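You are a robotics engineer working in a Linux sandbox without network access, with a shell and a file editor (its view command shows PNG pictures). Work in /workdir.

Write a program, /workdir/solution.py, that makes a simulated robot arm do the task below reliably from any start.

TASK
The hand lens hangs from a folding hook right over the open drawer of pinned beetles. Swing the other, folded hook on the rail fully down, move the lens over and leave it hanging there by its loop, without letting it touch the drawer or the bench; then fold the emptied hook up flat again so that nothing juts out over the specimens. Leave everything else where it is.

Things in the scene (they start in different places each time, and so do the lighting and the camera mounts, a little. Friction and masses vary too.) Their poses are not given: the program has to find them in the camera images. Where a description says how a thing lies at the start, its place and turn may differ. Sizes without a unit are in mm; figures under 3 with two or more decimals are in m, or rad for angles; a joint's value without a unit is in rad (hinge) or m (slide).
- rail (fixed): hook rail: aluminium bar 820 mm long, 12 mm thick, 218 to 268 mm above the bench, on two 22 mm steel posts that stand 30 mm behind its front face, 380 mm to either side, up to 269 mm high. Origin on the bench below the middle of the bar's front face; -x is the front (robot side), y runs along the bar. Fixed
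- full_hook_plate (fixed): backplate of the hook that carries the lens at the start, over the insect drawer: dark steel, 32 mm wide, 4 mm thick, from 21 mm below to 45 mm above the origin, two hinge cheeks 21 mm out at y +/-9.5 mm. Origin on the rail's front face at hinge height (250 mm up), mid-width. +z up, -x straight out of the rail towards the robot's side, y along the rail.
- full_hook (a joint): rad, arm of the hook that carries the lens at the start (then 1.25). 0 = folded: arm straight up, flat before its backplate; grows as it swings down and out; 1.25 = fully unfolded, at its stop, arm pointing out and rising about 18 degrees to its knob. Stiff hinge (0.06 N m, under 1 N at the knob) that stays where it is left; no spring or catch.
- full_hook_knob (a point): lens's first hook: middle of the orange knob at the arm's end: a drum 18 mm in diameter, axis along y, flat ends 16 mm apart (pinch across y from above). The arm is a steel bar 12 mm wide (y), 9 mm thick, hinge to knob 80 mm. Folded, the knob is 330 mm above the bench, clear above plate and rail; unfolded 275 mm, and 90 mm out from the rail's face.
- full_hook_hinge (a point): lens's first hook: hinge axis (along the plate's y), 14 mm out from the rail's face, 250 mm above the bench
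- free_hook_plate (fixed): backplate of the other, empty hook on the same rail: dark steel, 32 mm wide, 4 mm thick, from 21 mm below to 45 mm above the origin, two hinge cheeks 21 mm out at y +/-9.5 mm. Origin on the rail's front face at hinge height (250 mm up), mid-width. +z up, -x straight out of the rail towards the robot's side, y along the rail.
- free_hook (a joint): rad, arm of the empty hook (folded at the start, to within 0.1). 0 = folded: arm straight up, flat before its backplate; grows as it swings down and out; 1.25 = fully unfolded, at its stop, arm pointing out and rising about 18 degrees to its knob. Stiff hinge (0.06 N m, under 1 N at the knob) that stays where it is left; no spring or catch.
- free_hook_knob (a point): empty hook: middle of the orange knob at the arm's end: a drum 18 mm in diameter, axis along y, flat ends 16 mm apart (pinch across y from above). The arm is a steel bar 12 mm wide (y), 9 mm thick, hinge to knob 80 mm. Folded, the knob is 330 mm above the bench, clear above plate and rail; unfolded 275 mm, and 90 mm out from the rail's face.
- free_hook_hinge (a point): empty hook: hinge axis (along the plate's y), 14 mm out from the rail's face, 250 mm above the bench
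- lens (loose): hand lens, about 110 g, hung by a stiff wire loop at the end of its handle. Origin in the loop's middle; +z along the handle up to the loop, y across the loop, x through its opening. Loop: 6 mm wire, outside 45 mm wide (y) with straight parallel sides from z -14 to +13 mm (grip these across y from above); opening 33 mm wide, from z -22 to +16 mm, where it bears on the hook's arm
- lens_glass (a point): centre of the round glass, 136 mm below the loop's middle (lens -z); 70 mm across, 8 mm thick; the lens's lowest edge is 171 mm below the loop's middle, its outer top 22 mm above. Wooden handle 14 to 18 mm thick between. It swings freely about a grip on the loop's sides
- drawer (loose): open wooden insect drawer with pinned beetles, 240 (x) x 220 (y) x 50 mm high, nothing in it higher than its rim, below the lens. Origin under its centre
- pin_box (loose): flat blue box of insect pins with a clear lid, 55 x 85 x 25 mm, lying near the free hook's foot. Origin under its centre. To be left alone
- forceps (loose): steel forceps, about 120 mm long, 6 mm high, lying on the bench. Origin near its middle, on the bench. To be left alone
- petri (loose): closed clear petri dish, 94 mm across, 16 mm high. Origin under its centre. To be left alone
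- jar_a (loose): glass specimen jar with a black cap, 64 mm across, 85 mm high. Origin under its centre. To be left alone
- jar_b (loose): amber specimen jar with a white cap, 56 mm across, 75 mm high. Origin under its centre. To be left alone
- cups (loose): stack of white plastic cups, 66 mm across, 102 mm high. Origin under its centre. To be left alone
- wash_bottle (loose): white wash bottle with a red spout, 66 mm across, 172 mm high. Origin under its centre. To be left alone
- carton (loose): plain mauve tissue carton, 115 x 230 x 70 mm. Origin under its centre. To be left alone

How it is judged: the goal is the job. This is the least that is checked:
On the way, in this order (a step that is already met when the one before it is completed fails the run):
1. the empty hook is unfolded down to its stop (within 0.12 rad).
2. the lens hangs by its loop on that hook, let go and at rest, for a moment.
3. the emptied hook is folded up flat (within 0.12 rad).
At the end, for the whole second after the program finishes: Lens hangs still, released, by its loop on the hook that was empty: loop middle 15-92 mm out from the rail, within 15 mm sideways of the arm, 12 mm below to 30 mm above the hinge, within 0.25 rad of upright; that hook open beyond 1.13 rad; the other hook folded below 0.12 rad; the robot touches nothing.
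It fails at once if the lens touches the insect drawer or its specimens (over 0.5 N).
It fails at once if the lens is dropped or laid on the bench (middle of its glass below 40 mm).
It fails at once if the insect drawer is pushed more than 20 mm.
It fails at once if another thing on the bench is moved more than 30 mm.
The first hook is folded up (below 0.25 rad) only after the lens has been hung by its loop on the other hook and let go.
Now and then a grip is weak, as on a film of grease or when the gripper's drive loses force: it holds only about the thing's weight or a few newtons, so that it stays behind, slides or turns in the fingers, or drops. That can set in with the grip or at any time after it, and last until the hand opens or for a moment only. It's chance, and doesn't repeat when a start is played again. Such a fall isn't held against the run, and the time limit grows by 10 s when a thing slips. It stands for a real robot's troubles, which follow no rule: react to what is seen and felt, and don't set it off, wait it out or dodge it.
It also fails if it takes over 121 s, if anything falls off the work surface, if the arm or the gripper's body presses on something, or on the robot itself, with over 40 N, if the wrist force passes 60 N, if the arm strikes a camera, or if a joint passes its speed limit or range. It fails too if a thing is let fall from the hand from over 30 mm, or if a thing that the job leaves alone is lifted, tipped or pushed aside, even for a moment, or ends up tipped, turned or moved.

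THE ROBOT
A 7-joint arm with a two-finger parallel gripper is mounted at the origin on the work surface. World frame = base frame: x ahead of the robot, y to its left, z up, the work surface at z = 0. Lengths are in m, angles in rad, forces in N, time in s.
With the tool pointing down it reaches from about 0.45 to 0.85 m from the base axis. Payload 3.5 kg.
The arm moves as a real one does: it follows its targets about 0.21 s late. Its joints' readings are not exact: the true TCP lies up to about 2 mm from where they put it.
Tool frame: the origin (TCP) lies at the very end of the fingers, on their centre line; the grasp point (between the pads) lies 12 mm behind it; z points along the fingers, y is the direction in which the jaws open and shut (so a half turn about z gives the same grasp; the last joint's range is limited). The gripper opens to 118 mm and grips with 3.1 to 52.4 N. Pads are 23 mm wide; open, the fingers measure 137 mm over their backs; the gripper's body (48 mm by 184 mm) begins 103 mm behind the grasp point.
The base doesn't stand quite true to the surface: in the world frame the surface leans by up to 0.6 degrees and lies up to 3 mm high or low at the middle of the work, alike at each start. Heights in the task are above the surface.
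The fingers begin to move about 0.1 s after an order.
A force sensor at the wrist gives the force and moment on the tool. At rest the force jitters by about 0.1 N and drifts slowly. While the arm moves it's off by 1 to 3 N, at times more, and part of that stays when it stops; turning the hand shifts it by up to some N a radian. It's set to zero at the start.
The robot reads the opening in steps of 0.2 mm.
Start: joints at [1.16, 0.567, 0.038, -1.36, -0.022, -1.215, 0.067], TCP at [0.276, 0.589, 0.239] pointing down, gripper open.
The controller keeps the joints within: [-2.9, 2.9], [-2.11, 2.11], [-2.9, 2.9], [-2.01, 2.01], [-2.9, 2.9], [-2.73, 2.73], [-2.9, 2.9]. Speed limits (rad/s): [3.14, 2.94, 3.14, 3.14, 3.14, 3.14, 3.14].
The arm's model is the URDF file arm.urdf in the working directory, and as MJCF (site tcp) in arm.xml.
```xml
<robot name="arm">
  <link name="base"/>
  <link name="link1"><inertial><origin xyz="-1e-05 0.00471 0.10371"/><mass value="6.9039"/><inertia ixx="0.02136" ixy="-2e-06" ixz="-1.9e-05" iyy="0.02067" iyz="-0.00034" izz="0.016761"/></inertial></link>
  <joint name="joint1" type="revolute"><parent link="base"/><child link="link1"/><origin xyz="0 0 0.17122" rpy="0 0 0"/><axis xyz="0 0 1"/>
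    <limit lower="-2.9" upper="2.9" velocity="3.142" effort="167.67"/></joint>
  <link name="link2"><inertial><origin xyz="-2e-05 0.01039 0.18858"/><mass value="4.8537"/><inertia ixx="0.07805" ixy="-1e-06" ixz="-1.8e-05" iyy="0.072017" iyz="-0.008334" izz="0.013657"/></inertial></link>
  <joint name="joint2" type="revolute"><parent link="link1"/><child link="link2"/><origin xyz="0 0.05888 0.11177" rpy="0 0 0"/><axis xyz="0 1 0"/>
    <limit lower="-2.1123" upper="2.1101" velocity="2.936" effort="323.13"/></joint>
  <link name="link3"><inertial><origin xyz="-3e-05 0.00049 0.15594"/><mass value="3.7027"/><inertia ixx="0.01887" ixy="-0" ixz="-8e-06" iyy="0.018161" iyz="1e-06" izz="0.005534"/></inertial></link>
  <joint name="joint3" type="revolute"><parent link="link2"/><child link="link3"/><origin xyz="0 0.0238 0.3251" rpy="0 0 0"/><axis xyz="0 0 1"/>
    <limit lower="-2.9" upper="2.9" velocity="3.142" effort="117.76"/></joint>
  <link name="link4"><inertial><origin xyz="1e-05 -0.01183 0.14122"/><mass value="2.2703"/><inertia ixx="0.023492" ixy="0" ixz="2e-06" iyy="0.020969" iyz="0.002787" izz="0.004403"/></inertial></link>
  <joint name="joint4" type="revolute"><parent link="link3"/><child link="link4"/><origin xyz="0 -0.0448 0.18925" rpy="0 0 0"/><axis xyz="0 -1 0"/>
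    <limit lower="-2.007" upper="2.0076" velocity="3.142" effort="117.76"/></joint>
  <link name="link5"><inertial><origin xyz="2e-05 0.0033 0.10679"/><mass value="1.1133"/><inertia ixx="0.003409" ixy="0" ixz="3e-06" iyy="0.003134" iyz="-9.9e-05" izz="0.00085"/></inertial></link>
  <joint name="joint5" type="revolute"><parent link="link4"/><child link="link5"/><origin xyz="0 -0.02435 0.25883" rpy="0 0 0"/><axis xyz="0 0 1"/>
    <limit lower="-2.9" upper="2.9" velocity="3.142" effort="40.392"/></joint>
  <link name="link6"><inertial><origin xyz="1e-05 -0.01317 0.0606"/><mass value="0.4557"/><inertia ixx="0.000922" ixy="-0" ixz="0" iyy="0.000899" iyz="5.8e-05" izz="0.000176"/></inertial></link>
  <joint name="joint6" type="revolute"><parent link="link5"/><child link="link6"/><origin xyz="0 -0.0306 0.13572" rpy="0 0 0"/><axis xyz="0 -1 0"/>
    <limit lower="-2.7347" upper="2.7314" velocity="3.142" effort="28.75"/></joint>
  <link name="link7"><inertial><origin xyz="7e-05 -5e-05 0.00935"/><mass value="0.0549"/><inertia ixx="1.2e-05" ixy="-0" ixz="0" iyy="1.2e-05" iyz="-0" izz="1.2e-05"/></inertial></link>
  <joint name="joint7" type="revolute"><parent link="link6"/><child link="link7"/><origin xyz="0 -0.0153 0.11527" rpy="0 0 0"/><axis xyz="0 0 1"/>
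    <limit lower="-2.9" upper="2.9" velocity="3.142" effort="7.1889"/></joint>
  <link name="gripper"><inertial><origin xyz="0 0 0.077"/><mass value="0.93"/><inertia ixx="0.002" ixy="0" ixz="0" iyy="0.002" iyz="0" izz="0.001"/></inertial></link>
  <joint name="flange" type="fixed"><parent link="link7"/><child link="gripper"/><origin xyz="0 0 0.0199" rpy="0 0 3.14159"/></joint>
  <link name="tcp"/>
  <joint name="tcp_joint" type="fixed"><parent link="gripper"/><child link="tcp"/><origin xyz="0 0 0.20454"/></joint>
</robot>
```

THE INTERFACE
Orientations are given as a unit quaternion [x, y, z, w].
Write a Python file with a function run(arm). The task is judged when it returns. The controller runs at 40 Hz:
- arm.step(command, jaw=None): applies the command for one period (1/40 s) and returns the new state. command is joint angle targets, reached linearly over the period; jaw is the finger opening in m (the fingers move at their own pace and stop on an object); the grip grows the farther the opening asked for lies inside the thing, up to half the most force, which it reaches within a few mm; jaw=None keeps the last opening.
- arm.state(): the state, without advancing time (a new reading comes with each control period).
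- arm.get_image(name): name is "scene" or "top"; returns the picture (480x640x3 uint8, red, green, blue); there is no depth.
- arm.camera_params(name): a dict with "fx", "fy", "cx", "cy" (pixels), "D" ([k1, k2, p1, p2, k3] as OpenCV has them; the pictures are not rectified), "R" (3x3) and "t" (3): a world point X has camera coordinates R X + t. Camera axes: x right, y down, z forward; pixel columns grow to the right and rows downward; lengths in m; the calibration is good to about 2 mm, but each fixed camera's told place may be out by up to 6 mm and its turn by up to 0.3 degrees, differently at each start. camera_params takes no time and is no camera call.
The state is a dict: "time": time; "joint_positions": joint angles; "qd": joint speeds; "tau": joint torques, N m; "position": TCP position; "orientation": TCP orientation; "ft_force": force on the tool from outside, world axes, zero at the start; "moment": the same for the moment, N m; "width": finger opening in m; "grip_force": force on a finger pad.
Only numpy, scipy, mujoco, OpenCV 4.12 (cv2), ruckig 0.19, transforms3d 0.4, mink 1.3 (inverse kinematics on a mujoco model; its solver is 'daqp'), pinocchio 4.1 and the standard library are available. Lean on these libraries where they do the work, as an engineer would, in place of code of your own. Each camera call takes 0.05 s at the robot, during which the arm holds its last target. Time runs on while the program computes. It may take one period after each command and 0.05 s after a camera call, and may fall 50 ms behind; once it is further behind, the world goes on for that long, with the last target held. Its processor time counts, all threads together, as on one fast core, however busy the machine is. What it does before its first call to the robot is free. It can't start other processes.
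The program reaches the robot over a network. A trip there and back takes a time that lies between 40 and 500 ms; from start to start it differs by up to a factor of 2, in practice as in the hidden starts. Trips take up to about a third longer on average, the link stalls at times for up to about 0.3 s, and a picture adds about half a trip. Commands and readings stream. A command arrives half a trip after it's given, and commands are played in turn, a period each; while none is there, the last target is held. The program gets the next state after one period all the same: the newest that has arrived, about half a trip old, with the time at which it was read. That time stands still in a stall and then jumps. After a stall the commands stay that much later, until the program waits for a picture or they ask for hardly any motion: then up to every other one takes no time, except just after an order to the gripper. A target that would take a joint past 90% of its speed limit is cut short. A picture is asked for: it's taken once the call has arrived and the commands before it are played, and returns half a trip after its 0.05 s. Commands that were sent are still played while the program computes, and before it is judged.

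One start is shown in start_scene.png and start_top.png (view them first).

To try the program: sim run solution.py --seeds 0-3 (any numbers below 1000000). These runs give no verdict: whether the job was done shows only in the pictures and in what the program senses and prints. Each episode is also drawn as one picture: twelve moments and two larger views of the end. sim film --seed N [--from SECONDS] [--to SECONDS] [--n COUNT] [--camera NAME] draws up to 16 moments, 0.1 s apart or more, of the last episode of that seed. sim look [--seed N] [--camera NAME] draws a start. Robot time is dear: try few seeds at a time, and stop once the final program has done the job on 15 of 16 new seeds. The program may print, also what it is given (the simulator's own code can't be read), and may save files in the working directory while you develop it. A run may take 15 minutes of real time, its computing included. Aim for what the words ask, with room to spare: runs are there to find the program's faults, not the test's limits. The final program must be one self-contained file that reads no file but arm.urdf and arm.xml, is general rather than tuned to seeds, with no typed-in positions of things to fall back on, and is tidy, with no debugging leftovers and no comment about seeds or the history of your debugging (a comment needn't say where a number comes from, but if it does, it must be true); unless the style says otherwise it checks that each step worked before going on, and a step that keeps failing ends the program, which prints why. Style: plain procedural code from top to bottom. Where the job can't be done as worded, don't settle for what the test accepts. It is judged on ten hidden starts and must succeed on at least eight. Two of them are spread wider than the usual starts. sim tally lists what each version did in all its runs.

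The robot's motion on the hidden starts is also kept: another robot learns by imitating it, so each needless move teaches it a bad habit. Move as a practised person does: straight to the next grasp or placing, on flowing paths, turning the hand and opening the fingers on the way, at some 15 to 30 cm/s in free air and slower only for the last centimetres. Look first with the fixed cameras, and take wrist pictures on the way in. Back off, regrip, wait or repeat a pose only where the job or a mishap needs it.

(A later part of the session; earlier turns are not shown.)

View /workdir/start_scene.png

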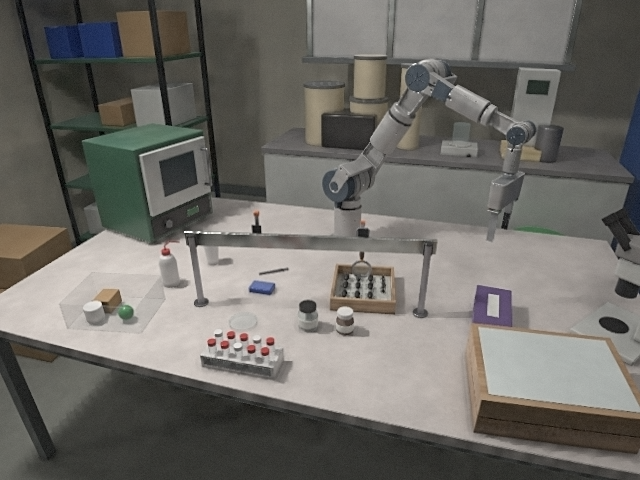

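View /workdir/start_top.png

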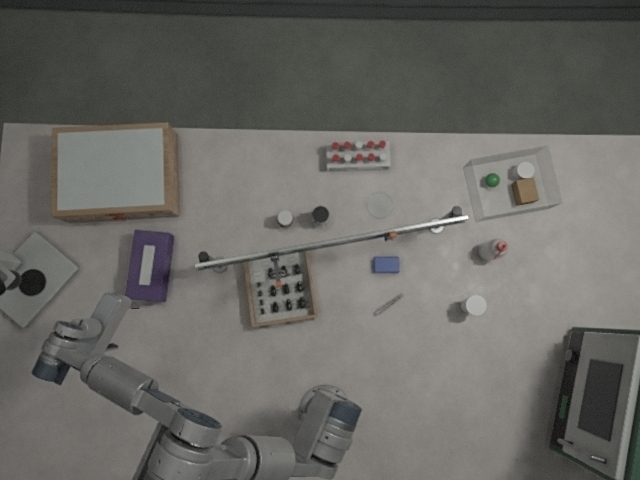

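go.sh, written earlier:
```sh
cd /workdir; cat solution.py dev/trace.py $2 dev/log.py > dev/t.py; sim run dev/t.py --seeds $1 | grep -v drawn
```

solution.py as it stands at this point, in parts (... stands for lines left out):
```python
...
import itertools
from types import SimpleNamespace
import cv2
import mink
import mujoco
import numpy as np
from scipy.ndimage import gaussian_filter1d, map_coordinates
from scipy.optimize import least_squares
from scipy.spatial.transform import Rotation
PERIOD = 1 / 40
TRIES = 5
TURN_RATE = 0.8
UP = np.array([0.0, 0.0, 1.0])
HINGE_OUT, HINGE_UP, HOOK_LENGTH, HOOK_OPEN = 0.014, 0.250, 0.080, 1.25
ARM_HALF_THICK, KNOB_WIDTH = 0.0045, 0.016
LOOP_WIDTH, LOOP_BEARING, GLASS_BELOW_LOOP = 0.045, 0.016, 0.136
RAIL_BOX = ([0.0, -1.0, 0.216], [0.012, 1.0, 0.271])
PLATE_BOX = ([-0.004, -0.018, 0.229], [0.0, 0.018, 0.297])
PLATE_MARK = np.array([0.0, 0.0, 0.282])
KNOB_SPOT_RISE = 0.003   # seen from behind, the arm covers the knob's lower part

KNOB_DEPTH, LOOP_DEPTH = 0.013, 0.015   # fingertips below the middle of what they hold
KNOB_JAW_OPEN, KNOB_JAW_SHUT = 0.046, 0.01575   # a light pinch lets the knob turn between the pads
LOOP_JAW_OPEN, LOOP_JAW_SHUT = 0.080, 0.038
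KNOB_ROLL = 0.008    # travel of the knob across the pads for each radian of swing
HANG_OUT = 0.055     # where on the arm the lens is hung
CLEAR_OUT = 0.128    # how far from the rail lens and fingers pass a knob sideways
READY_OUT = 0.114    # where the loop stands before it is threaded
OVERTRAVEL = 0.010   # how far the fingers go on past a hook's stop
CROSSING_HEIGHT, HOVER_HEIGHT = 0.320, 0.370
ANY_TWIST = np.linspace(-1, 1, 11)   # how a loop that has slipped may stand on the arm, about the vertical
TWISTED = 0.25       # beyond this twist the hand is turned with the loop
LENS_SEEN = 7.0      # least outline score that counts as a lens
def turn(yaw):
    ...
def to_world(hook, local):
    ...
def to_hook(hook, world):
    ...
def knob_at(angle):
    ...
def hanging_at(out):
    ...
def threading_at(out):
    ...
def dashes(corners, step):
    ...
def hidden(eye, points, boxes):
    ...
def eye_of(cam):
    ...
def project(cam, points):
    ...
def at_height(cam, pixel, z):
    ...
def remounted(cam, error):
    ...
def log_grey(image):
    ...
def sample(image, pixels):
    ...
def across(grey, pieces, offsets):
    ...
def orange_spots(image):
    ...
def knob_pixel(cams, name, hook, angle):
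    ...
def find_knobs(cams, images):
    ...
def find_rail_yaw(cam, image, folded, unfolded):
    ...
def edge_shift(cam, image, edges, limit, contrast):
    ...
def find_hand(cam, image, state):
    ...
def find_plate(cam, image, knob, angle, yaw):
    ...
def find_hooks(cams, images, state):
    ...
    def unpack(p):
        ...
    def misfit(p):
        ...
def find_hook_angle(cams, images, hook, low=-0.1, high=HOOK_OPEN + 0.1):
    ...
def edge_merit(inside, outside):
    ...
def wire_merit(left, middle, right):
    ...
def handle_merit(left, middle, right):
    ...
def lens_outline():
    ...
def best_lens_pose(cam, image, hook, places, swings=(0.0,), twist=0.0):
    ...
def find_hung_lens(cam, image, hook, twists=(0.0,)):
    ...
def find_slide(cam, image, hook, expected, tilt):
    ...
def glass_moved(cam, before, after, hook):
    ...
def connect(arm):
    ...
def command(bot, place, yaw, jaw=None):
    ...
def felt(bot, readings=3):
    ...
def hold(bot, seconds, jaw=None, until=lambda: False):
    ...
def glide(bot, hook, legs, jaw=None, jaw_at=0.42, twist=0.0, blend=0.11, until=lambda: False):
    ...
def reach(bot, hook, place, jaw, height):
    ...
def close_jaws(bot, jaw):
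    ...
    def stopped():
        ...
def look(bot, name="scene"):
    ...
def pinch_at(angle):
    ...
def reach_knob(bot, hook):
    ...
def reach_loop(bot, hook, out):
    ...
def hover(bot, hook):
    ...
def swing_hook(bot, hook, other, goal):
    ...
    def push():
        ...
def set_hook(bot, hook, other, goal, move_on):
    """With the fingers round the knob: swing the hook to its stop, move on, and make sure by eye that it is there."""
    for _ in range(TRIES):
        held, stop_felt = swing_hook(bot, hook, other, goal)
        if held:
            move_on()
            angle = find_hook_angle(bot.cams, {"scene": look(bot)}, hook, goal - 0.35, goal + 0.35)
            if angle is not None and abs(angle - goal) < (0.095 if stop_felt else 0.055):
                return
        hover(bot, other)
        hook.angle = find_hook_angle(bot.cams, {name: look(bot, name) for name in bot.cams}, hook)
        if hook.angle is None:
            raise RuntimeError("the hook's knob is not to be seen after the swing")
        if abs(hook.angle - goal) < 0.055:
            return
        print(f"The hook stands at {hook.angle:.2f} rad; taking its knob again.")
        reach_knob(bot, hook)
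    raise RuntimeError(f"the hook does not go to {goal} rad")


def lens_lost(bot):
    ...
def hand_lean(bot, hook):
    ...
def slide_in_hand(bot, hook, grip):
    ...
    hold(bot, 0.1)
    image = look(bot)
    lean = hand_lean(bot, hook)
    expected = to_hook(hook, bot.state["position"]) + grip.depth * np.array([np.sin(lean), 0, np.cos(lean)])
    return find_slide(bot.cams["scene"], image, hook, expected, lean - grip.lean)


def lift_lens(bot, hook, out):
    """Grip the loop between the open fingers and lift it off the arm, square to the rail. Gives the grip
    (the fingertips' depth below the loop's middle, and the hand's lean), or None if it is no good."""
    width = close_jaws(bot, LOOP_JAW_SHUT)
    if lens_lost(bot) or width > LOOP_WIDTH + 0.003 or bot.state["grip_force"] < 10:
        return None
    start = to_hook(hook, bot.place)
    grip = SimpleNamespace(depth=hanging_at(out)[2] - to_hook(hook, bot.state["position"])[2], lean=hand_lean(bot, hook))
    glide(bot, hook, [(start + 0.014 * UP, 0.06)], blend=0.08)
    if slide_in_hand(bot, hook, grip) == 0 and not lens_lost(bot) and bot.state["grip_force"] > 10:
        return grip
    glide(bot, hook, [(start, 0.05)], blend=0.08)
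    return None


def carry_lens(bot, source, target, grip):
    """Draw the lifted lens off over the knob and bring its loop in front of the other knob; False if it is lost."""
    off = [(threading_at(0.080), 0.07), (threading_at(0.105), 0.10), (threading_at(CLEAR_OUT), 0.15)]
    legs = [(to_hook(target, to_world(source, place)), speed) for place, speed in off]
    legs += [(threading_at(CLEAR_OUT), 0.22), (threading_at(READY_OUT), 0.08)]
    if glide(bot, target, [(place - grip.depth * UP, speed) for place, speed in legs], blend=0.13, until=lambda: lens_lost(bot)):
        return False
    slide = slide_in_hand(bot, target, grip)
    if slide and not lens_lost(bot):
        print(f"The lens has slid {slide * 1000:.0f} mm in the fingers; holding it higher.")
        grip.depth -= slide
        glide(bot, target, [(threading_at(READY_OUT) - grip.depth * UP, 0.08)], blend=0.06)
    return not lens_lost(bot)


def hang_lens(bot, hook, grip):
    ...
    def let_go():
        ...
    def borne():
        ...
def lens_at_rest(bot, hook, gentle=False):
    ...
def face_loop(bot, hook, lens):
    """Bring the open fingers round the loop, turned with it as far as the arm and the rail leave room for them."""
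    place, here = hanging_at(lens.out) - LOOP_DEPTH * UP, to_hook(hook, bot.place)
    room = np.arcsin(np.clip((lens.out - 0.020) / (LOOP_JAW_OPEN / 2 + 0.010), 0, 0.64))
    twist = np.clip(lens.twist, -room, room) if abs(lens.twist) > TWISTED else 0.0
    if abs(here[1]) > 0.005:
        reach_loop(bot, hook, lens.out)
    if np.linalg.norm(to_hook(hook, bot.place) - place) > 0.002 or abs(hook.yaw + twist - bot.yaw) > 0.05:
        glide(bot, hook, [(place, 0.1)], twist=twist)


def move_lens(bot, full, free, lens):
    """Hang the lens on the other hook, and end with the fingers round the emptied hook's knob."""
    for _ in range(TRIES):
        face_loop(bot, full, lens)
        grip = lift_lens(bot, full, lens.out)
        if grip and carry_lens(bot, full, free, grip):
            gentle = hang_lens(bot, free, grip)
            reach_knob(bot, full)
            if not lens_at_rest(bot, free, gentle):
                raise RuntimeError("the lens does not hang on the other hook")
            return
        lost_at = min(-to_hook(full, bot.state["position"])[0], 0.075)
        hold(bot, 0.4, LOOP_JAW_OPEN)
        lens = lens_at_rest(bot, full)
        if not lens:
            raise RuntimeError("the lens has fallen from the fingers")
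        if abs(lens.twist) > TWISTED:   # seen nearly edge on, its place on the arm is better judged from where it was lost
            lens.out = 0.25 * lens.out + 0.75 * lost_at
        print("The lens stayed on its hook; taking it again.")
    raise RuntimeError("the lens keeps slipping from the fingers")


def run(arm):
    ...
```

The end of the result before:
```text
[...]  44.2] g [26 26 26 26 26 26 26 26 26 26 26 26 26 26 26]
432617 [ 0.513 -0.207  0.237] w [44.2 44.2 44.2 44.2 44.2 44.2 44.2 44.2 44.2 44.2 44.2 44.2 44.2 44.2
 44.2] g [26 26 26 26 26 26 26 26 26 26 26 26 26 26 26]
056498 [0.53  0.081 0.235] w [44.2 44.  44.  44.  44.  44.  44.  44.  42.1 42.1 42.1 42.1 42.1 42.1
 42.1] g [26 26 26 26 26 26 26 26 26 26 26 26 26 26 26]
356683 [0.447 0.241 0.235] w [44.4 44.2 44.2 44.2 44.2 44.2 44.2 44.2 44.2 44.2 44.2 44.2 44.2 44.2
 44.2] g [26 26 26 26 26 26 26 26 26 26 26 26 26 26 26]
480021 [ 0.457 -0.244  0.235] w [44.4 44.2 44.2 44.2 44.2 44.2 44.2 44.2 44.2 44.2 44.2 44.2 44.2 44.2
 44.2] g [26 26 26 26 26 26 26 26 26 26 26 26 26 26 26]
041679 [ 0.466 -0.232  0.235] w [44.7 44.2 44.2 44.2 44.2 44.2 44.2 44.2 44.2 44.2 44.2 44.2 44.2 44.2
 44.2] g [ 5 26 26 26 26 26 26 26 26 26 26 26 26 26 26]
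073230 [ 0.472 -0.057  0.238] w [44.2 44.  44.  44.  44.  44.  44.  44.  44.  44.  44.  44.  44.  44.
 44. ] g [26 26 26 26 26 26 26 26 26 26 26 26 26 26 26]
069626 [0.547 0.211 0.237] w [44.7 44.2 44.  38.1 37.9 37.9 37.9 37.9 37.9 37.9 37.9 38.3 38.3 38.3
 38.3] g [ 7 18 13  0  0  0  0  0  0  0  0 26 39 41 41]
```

```bash
cd /workdir && cp solution.py dev/sol_v2.py && python - <<'E'
s=open('solution.py').read()
def rep(a,b):
    global s
    assert s.count(a)==1,a
    s=s.replace(a,b)
rep("TRIES = 5","TRIES = 6")
rep("LOOP_JAW_OPEN, LOOP_JAW_SHUT = 0.080, 0.038\n","LOOP_JAW_OPEN, LOOP_JAW_SHUT = 0.080, 0.038\nLOOP_JAW_FIT = 0.0425   # full force on a loop that stands square, without wringing it far round if it turns\n")
rep('''def lift_lens(bot, hook, out):
    """Grip the loop between the open fingers and lift it off the arm, square to the rail. Gives the grip
    (the fingertips' depth below the loop's middle, and the hand's lean), or None if it is no good."""
    width = close_jaws(bot, LOOP_JAW_SHUT)
    if lens_lost(bot) or width > LOOP_WIDTH + 0.003 or bot.state["grip_force"] < 10:
        return None
''','''def loop_held(bot):
    return not lens_lost(bot) and bot.state["width"] < LOOP_WIDTH + 0.003 and bot.state["grip_force"] > 10


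def lift_lens(bot, hook, out):
    """Lift the gripped loop off the arm, square to the rail. Gives the grip (the fingertips' depth
    below the loop's middle, and the hand's lean), or None if it is no good."""
''')
rep('''== 0 and not lens_lost(bot) and bot.state["grip_force"] > 10:''','''== 0 and loop_held(bot):''')
rep('''    if glide(bot, target, [(place - grip.depth * UP, speed) for place, speed in legs], blend=0.13, until=lambda: lens_lost(bot)):
''','''    legs = [(place - grip.depth * UP, speed) for place, speed in legs]
    if glide(bot, target, legs, LOOP_JAW_SHUT, jaw_at=0.0, blend=0.13, until=lambda: lens_lost(bot)):
''')
rep("(lens.out - 0.020) / (LOOP","(lens.out - 0.016) / (LOOP")
rep('''    for _ in range(TRIES):
        face_loop(bot, full, lens)
        grip = lift_lens(bot, full, lens.out)
        if grip and carry_lens(bot, full, free, grip):
            gentle = hang_lens(bot, free, grip)
            reach_knob(bot, full)
            if not lens_at_rest(bot, free, gentle):
                raise RuntimeError("the lens does not hang on the other hook")
            return
        lost_at = min(-to_hook(full, bot.state["position"])[0], 0.075)
''','''    lost_at, misses = lens.out, 0
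    for attempt in range(TRIES):
        face_loop(bot, full, lens)
        close_jaws(bot, LOOP_JAW_SHUT if attempt else LOOP_JAW_FIT)
        if loop_held(bot):
            grip = lift_lens(bot, full, lens.out)
            if grip and carry_lens(bot, full, free, grip):
                gentle = hang_lens(bot, free, grip)
                reach_knob(bot, full)
                if not lens_at_rest(bot, free, gentle):
                    raise RuntimeError("the lens does not hang on the other hook")
                return
            lost_at, misses = min(-to_hook(full, bot.state["position"])[0], 0.075), 0
        elif attempt:   # feel for it farther out and farther in by turns
            misses += 1
            lost_at += 0.006 * misses * (1 if misses % 2 else -1)
''')
open('solution.py','w').write(s)
E
sh dev/go.sh 213,209 dev/fault3.py; sed -i 's/SIGN=-1/SIGN=1/' dev/fault3.py
```

```text
seed 213: ran (44.52 s, 0.3 s of it while the program computed)
  peaks (forces smoothed over 0.04 s; joint_speed as a share of its limit): {'wrist_N': 14.66, 'joint_speed': 0.33}
  printed:
      find_hooks ([ 0.5909 -0.1904  0.001 ] yaw -0.033 a 0.050, [ 0.6042  0.2094 -0.0007] yaw -0.033 a 1.250, ) 
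      find_hung_lens out 0.057 asi 0.000 hei 0.253 swi 0.000 twi 0.000 sco 32.064 
      close_jaws 0.0160 grip 7.3 F [0.2 0.3 1.2]
      swing_hook (True, True) 
      find_hook_angle 1.2400 
      close_jaws 0.0442 grip 26.2 F [ 0.8 -0.  -0.3]
      TWIST 0.8
      close_jaws 0.0442 grip 26.2 F [ 0.8  0.1 -0.1]
      find_hung_lens out 0.057 asi 0.003 hei 0.253 swi 0.080 twi 1.000 sco 24.421 
    The lens stayed on its hook; taking it again.
      close_jaws 0.0451 grip 26.0 F [0.1 0.3 0.1]
      find_slide 0.0000 18.3 18.0
      find_slide 0.0000 30.8 18.8
      hang_lens True grip 21.2 [ 0.0001 -0.0001 -0.0043]
      find_hung_lens out 0.049 asi 0.001 hei 0.250 swi 0.040 twi 0.000 sco 29.774 
      close_jaws 0.0160 grip 8.0 F [-0.8  6.7  0.6]
      swing_hook (True, True) 
      find_hook_angle 0.0000 
    Done: the lens hangs on the other hook and the emptied hook is folded.
    LOG 069626
seed 209: ran (38.08 s, 0.3 s of it while the program computed)
  peaks (forces smoothed over 0.04 s; joint_speed as a share of its limit): {'wrist_N': 20.98, 'joint_speed': 0.33}
  printed:
      find_hooks ([ 0.5799  0.1028 -0.0008] yaw -0.197 a 0.080, [ 0.5082 -0.2559 -0.0016] yaw -0.197 a 1.250, ) 
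      find_hung_lens out 0.053 asi -0.001 hei 0.252 swi 0.000 twi 0.000 sco 29.350 
      close_jaws 0.0160 grip 8.2 F [ 2.  16.1  5. ]
      swing_hook (True, True) 
      find_hook_angle 1.2400 
      close_jaws 0.0442 grip 26.2 F [ 0.9 -0.3  0. ]
      TWIST 0.8
      close_jaws 0.0442 grip 26.2 F [ 0.9 -0.3  0. ]
      find_hung_lens out 0.058 asi 0.007 hei 0.253 swi 0.040 twi 0.600 sco 28.470 
    The lens stayed on its hook; taking it again.
      close_jaws 0.0445 grip 26.1 F [ 1.   0.1 -0.8]
      find_slide 0.0000 15.1 9.6
      find_slide 0.0000 24.2 13.5
      hang_lens True grip 11.0 [ 0.0006  0.0003 -0.0021]
      find_hung_lens out 0.050 asi 0.003 hei 0.251 swi 0.080 twi 0.000 sco 23.218 
      close_jaws 0.0160 grip 7.3 F [-0.2  5.1  3.1]
      swing_hook (True, True) 
      find_hook_angle 0.0000 
    Done: the lens hangs on the other hook and the emptied hook is folded.
    LOG 480021
2 run
```

```bash
cd /workdir && md5sum solution.py && sim run solution.py --seeds 300-307
```

```text
fec1f683b227652c2d3f67b1b00f6e7d  solution.py
seed 300: ran (32.89 s, 0.28 s of it while the program computed)
  peaks (forces smoothed over 0.04 s; joint_speed as a share of its limit): {'wrist_N': 19.18, 'joint_speed': 0.33}
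  printed:
    The lens stayed on its hook; taking it again.
    Done: the lens hangs on the other hook and the emptied hook is folded.
seed 301: ran (26.69 s, 0.16 s of it while the program computed)
  peaks (forces smoothed over 0.04 s; joint_speed as a share of its limit): {'wrist_N': 18.8, 'joint_speed': 0.19}
  printed:
    Done: the lens hangs on the other hook and the emptied hook is folded.
seed 302: ran (25.91 s, 0.15 s of it while the program computed)
  peaks (forces smoothed over 0.04 s; joint_speed as a share of its limit): {'wrist_N': 15.34, 'joint_speed': 0.21}
  printed:
    Done: the lens hangs on the other hook and the emptied hook is folded.
seed 303: ran (25.43 s, 0.1 s of it while the program computed)
  peaks (forces smoothed over 0.04 s; joint_speed as a share of its limit): {'wrist_N': 18.84, 'joint_speed': 0.23}
  printed:
    Done: the lens hangs on the other hook and the emptied hook is folded.
seed 304: ran (26.9 s, 0.11 s of it while the program computed)
  peaks (forces smoothed over 0.04 s; joint_speed as a share of its limit): {'wrist_N': 22.31, 'joint_speed': 0.2}
  printed:
    Done: the lens hangs on the other hook and the emptied hook is folded.
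seed 305: ran (27.02 s, 0.12 s of it while the program computed)
  peaks (forces smoothed over 0.04 s; joint_speed as a share of its limit): {'wrist_N': 16.75, 'joint_speed': 0.21}
  printed:
    Done: the lens hangs on the other hook and the emptied hook is folded.
seed 306: ran (26.52 s, 0.12 s of it while the program computed)
  peaks (forces smoothed over 0.04 s; joint_speed as a share of its limit): {'wrist_N': 14.55, 'joint_speed': 0.21}
  printed:
    Done: the lens hangs on the other hook and the emptied hook is folded.
seed 307: ran (26.97 s, 0.12 s of it while the program computed)
  peaks (forces smoothed over 0.04 s; joint_speed as a share of its limit): {'wrist_N': 16.05, 'joint_speed': 0.2}
  printed:
    Done: the lens hangs on the other hook and the emptied hook is folded.
seed 300 drawn, picture: /workdir/pics/film_89_300.png
seed 301 drawn, picture: /workdir/pics/film_89_301.png
seed 302 drawn, picture: /workdir/pics/film_89_302.png
seed 303 drawn, picture: /workdir/pics/film_89_303.png
seed 304 drawn, picture: /workdir/pics/film_89_304.png
seed 305 drawn, picture: /workdir/pics/film_89_305.png
seed 306 drawn, picture: /workdir/pics/film_89_306.png
seed 307 drawn, picture: /workdir/pics/film_89_307.png
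8 run
```

```bash
cd /workdir && sim run solution.py --seeds 308-315
```

View /workdir/pics/film_89_300.png

```text
seed 308: ran (26.5 s, 0.13 s of it while the program computed)
  peaks (forces smoothed over 0.04 s; joint_speed as a share of its limit): {'wrist_N': 14.21, 'joint_speed': 0.21}
  printed:
    Done: the lens hangs on the other hook and the emptied hook is folded.
seed 309: ran (27.99 s, 0.14 s of it while the program computed)
  peaks (forces smoothed over 0.04 s; joint_speed as a share of its limit): {'wrist_N': 27.96, 'joint_speed': 0.19}
  printed:
    Done: the lens hangs on the other hook and the emptied hook is folded.
seed 310: ran (28.32 s, 0.13 s of it while the program computed)
  peaks (forces smoothed over 0.04 s; joint_speed as a share of its limit): {'wrist_N': 29.27, 'joint_speed': 0.21}
  printed:
    Done: the lens hangs on the other hook and the emptied hook is folded.
seed 311: ran (27.19 s, 0.12 s of it while the program computed)
  peaks (forces smoothed over 0.04 s; joint_speed as a share of its limit): {'wrist_N': 22.7, 'joint_speed': 0.19}
  printed:
    Done: the lens hangs on the other hook and the emptied hook is folded.
seed 312: ran (24.69 s, 0.12 s of it while the program computed)
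  peaks (forces smoothed over 0.04 s; joint_speed as a share of its limit): {'wrist_N': 21.77, 'joint_speed': 0.21}
  printed:
    Done: the lens hangs on the other hook and the emptied hook is folded.
seed 313: ran (26.17 s, 0.09 s of it while the program computed)
  peaks (forces smoothed over 0.04 s; joint_speed as a share of its limit): {'wrist_N': 16.91, 'joint_speed': 0.21}
  printed:
    Done: the lens hangs on the other hook and the emptied hook is folded.
seed 314: ran (26.52 s, 0.1 s of it while the program computed)
  peaks (forces smoothed over 0.04 s; joint_speed as a share of its limit): {'wrist_N': 14.8, 'joint_speed': 0.19}
  printed:
    Done: the lens hangs on the other hook and the emptied hook is folded.
seed 315: ran (26.79 s, 0.11 s of it while the program computed)
  peaks (forces smoothed over 0.04 s; joint_speed as a share of its limit): {'wrist_N': 30.77, 'joint_speed': 0.19}
  printed:
    Done: the lens hangs on the other hook and the emptied hook is folded.
seed 308 drawn, picture: /workdir/pics/film_97_308.png
seed 309 drawn, picture: /workdir/pics/film_97_309.png
seed 310 drawn, picture: /workdir/pics/film_97_310.png
seed 311 drawn, picture: /workdir/pics/film_97_311.png
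seed 312 drawn, picture: /workdir/pics/film_97_312.png
seed 313 drawn, picture: /workdir/pics/film_97_313.png
seed 314 drawn, picture: /workdir/pics/film_97_314.png
seed 315 drawn, picture: /workdir/pics/film_97_315.png
8 run
```

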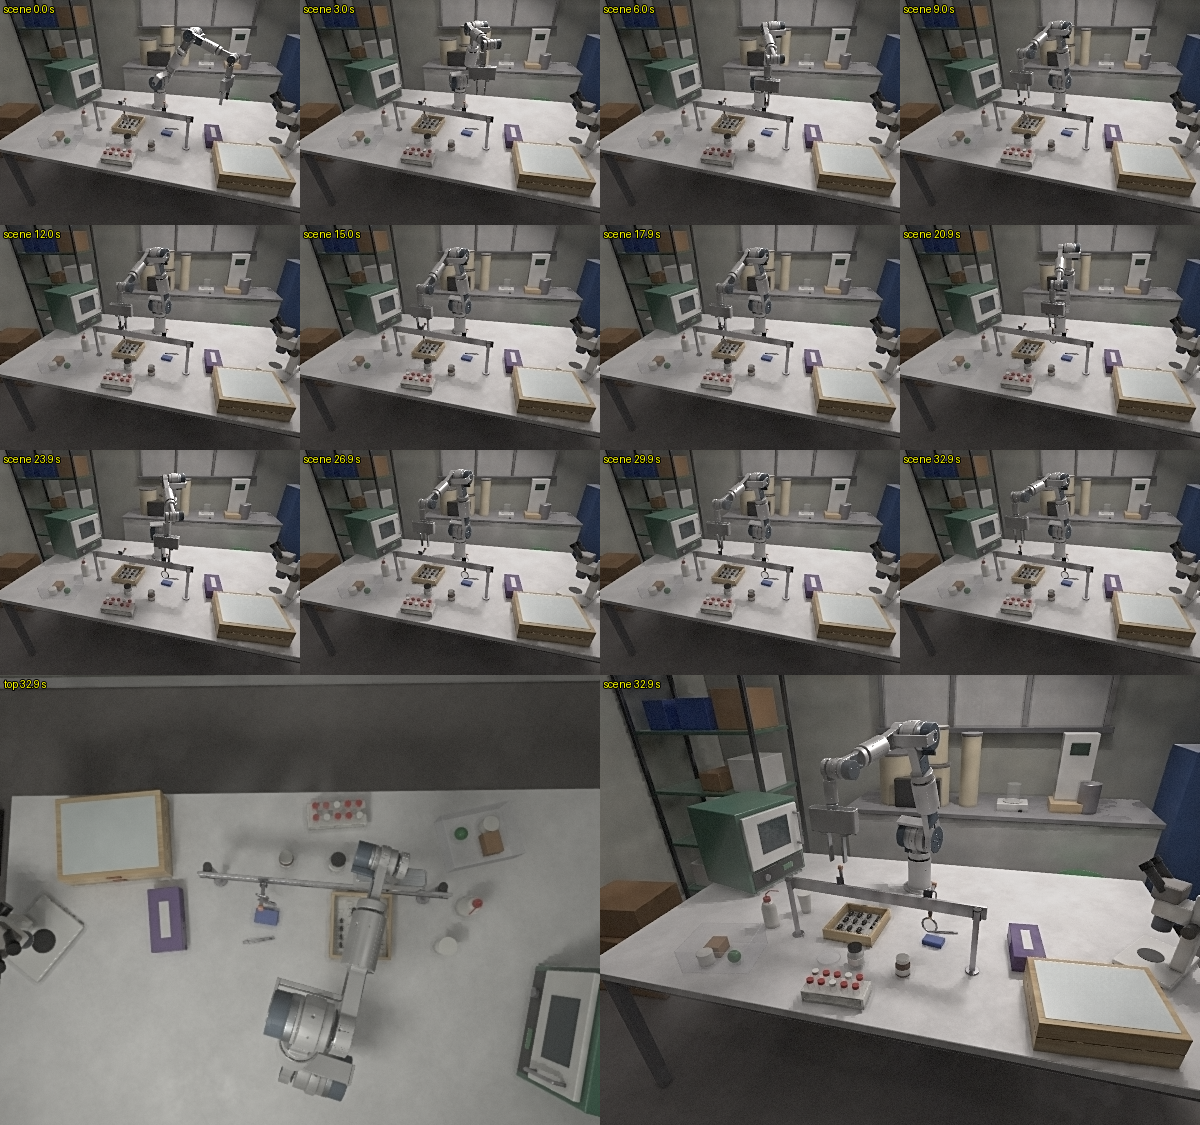

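```bash
cd /workdir && python - <<'E'
import cv2,glob,numpy as np
for n,rng in enumerate((range(300,308),range(308,316))):
    T=[]
    for s in rng:
        im=cv2.imread(glob.glob(f'pics/film_*_{s}.png')[0])
        c=cv2.resize(im[810:990,770:1020],None,fx=2.2,fy=2.2,interpolation=cv2.INTER_CUBIC)
        cv2.putText(c,str(s),(5,22),0,.8,(0,255,255),2);T.append(c)
    T.append(np.zeros_like(c))
    cv2.imwrite(f'/tmp/e{n}.png',np.vstack([np.hstack(T[i:i+3]) for i in(0,3,6)]))
E
sim tally | tail -4; md5sum solution.py
```

View /tmp/e0.png

View /tmp/e1.png

```text
version 12, dev/t.py: 2 runs, on seeds 2,209; peak wrist force 21 N, highest fall 0 mm, largest shift of a thing to be left alone 0 mm
version 13, dev/t.py: 2 runs, on seeds 207,213; peak wrist force 17 N, highest fall 0 mm, largest shift of a thing to be left alone 0 mm
version 14, dev/t.py: 2 runs, on seeds 209,213; peak wrist force 21 N, highest fall 0 mm, largest shift of a thing to be left alone 0 mm
version 15, solution.py as it stands: 16 runs, on seeds 300-315; peak wrist force 31 N, highest fall 0 mm, largest shift of a thing to be left alone 0 mm
fec1f683b227652c2d3f67b1b00f6e7d  solution.py
```

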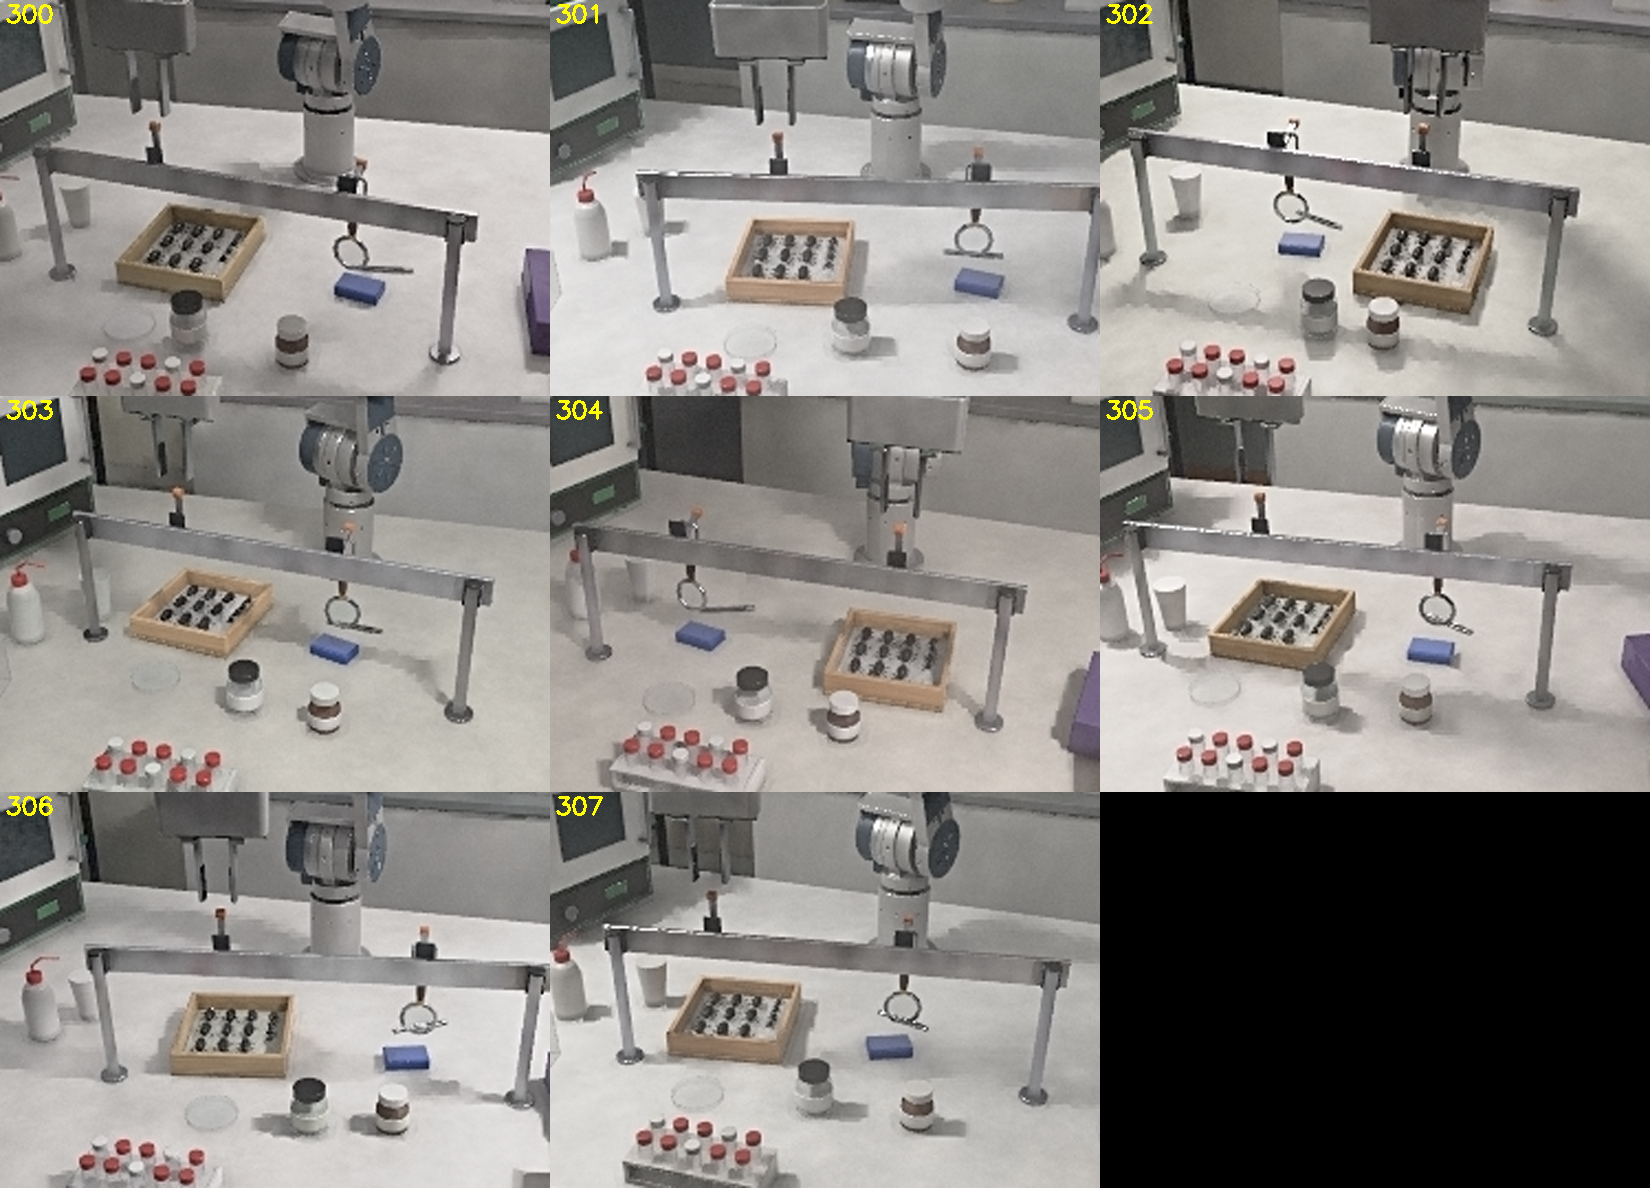

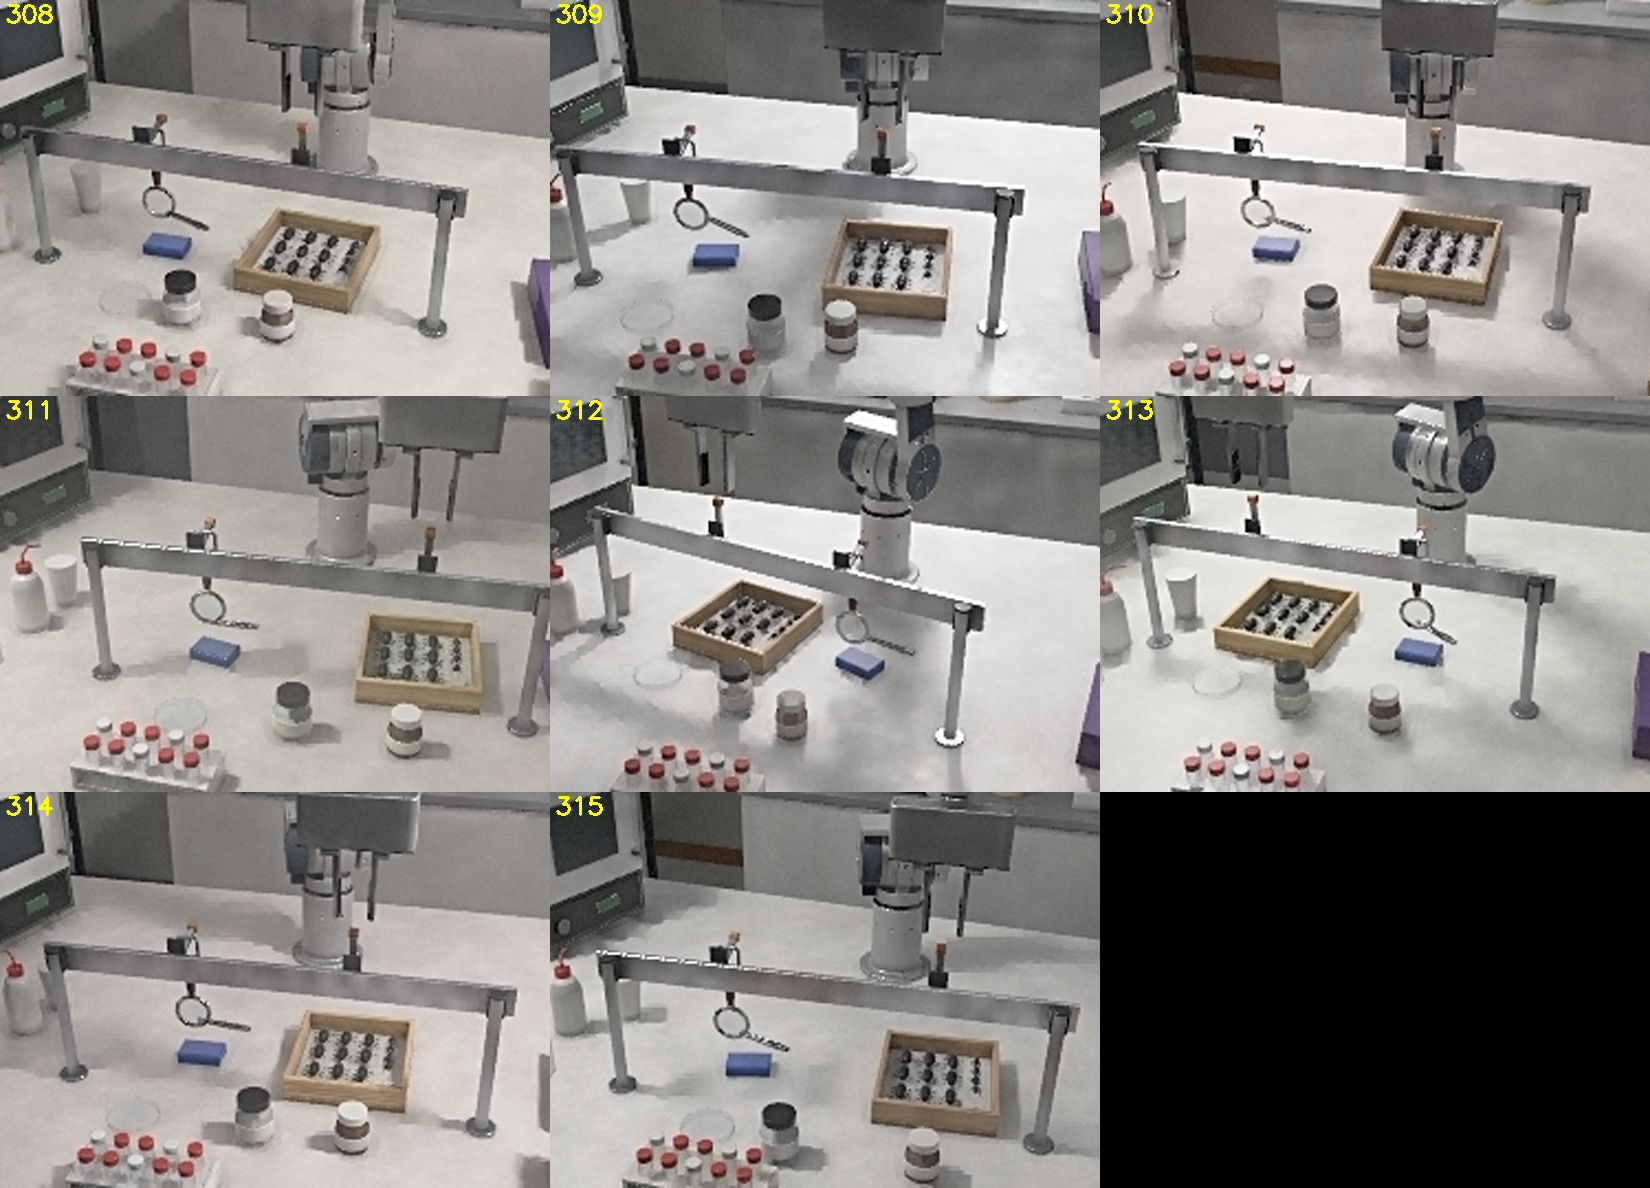

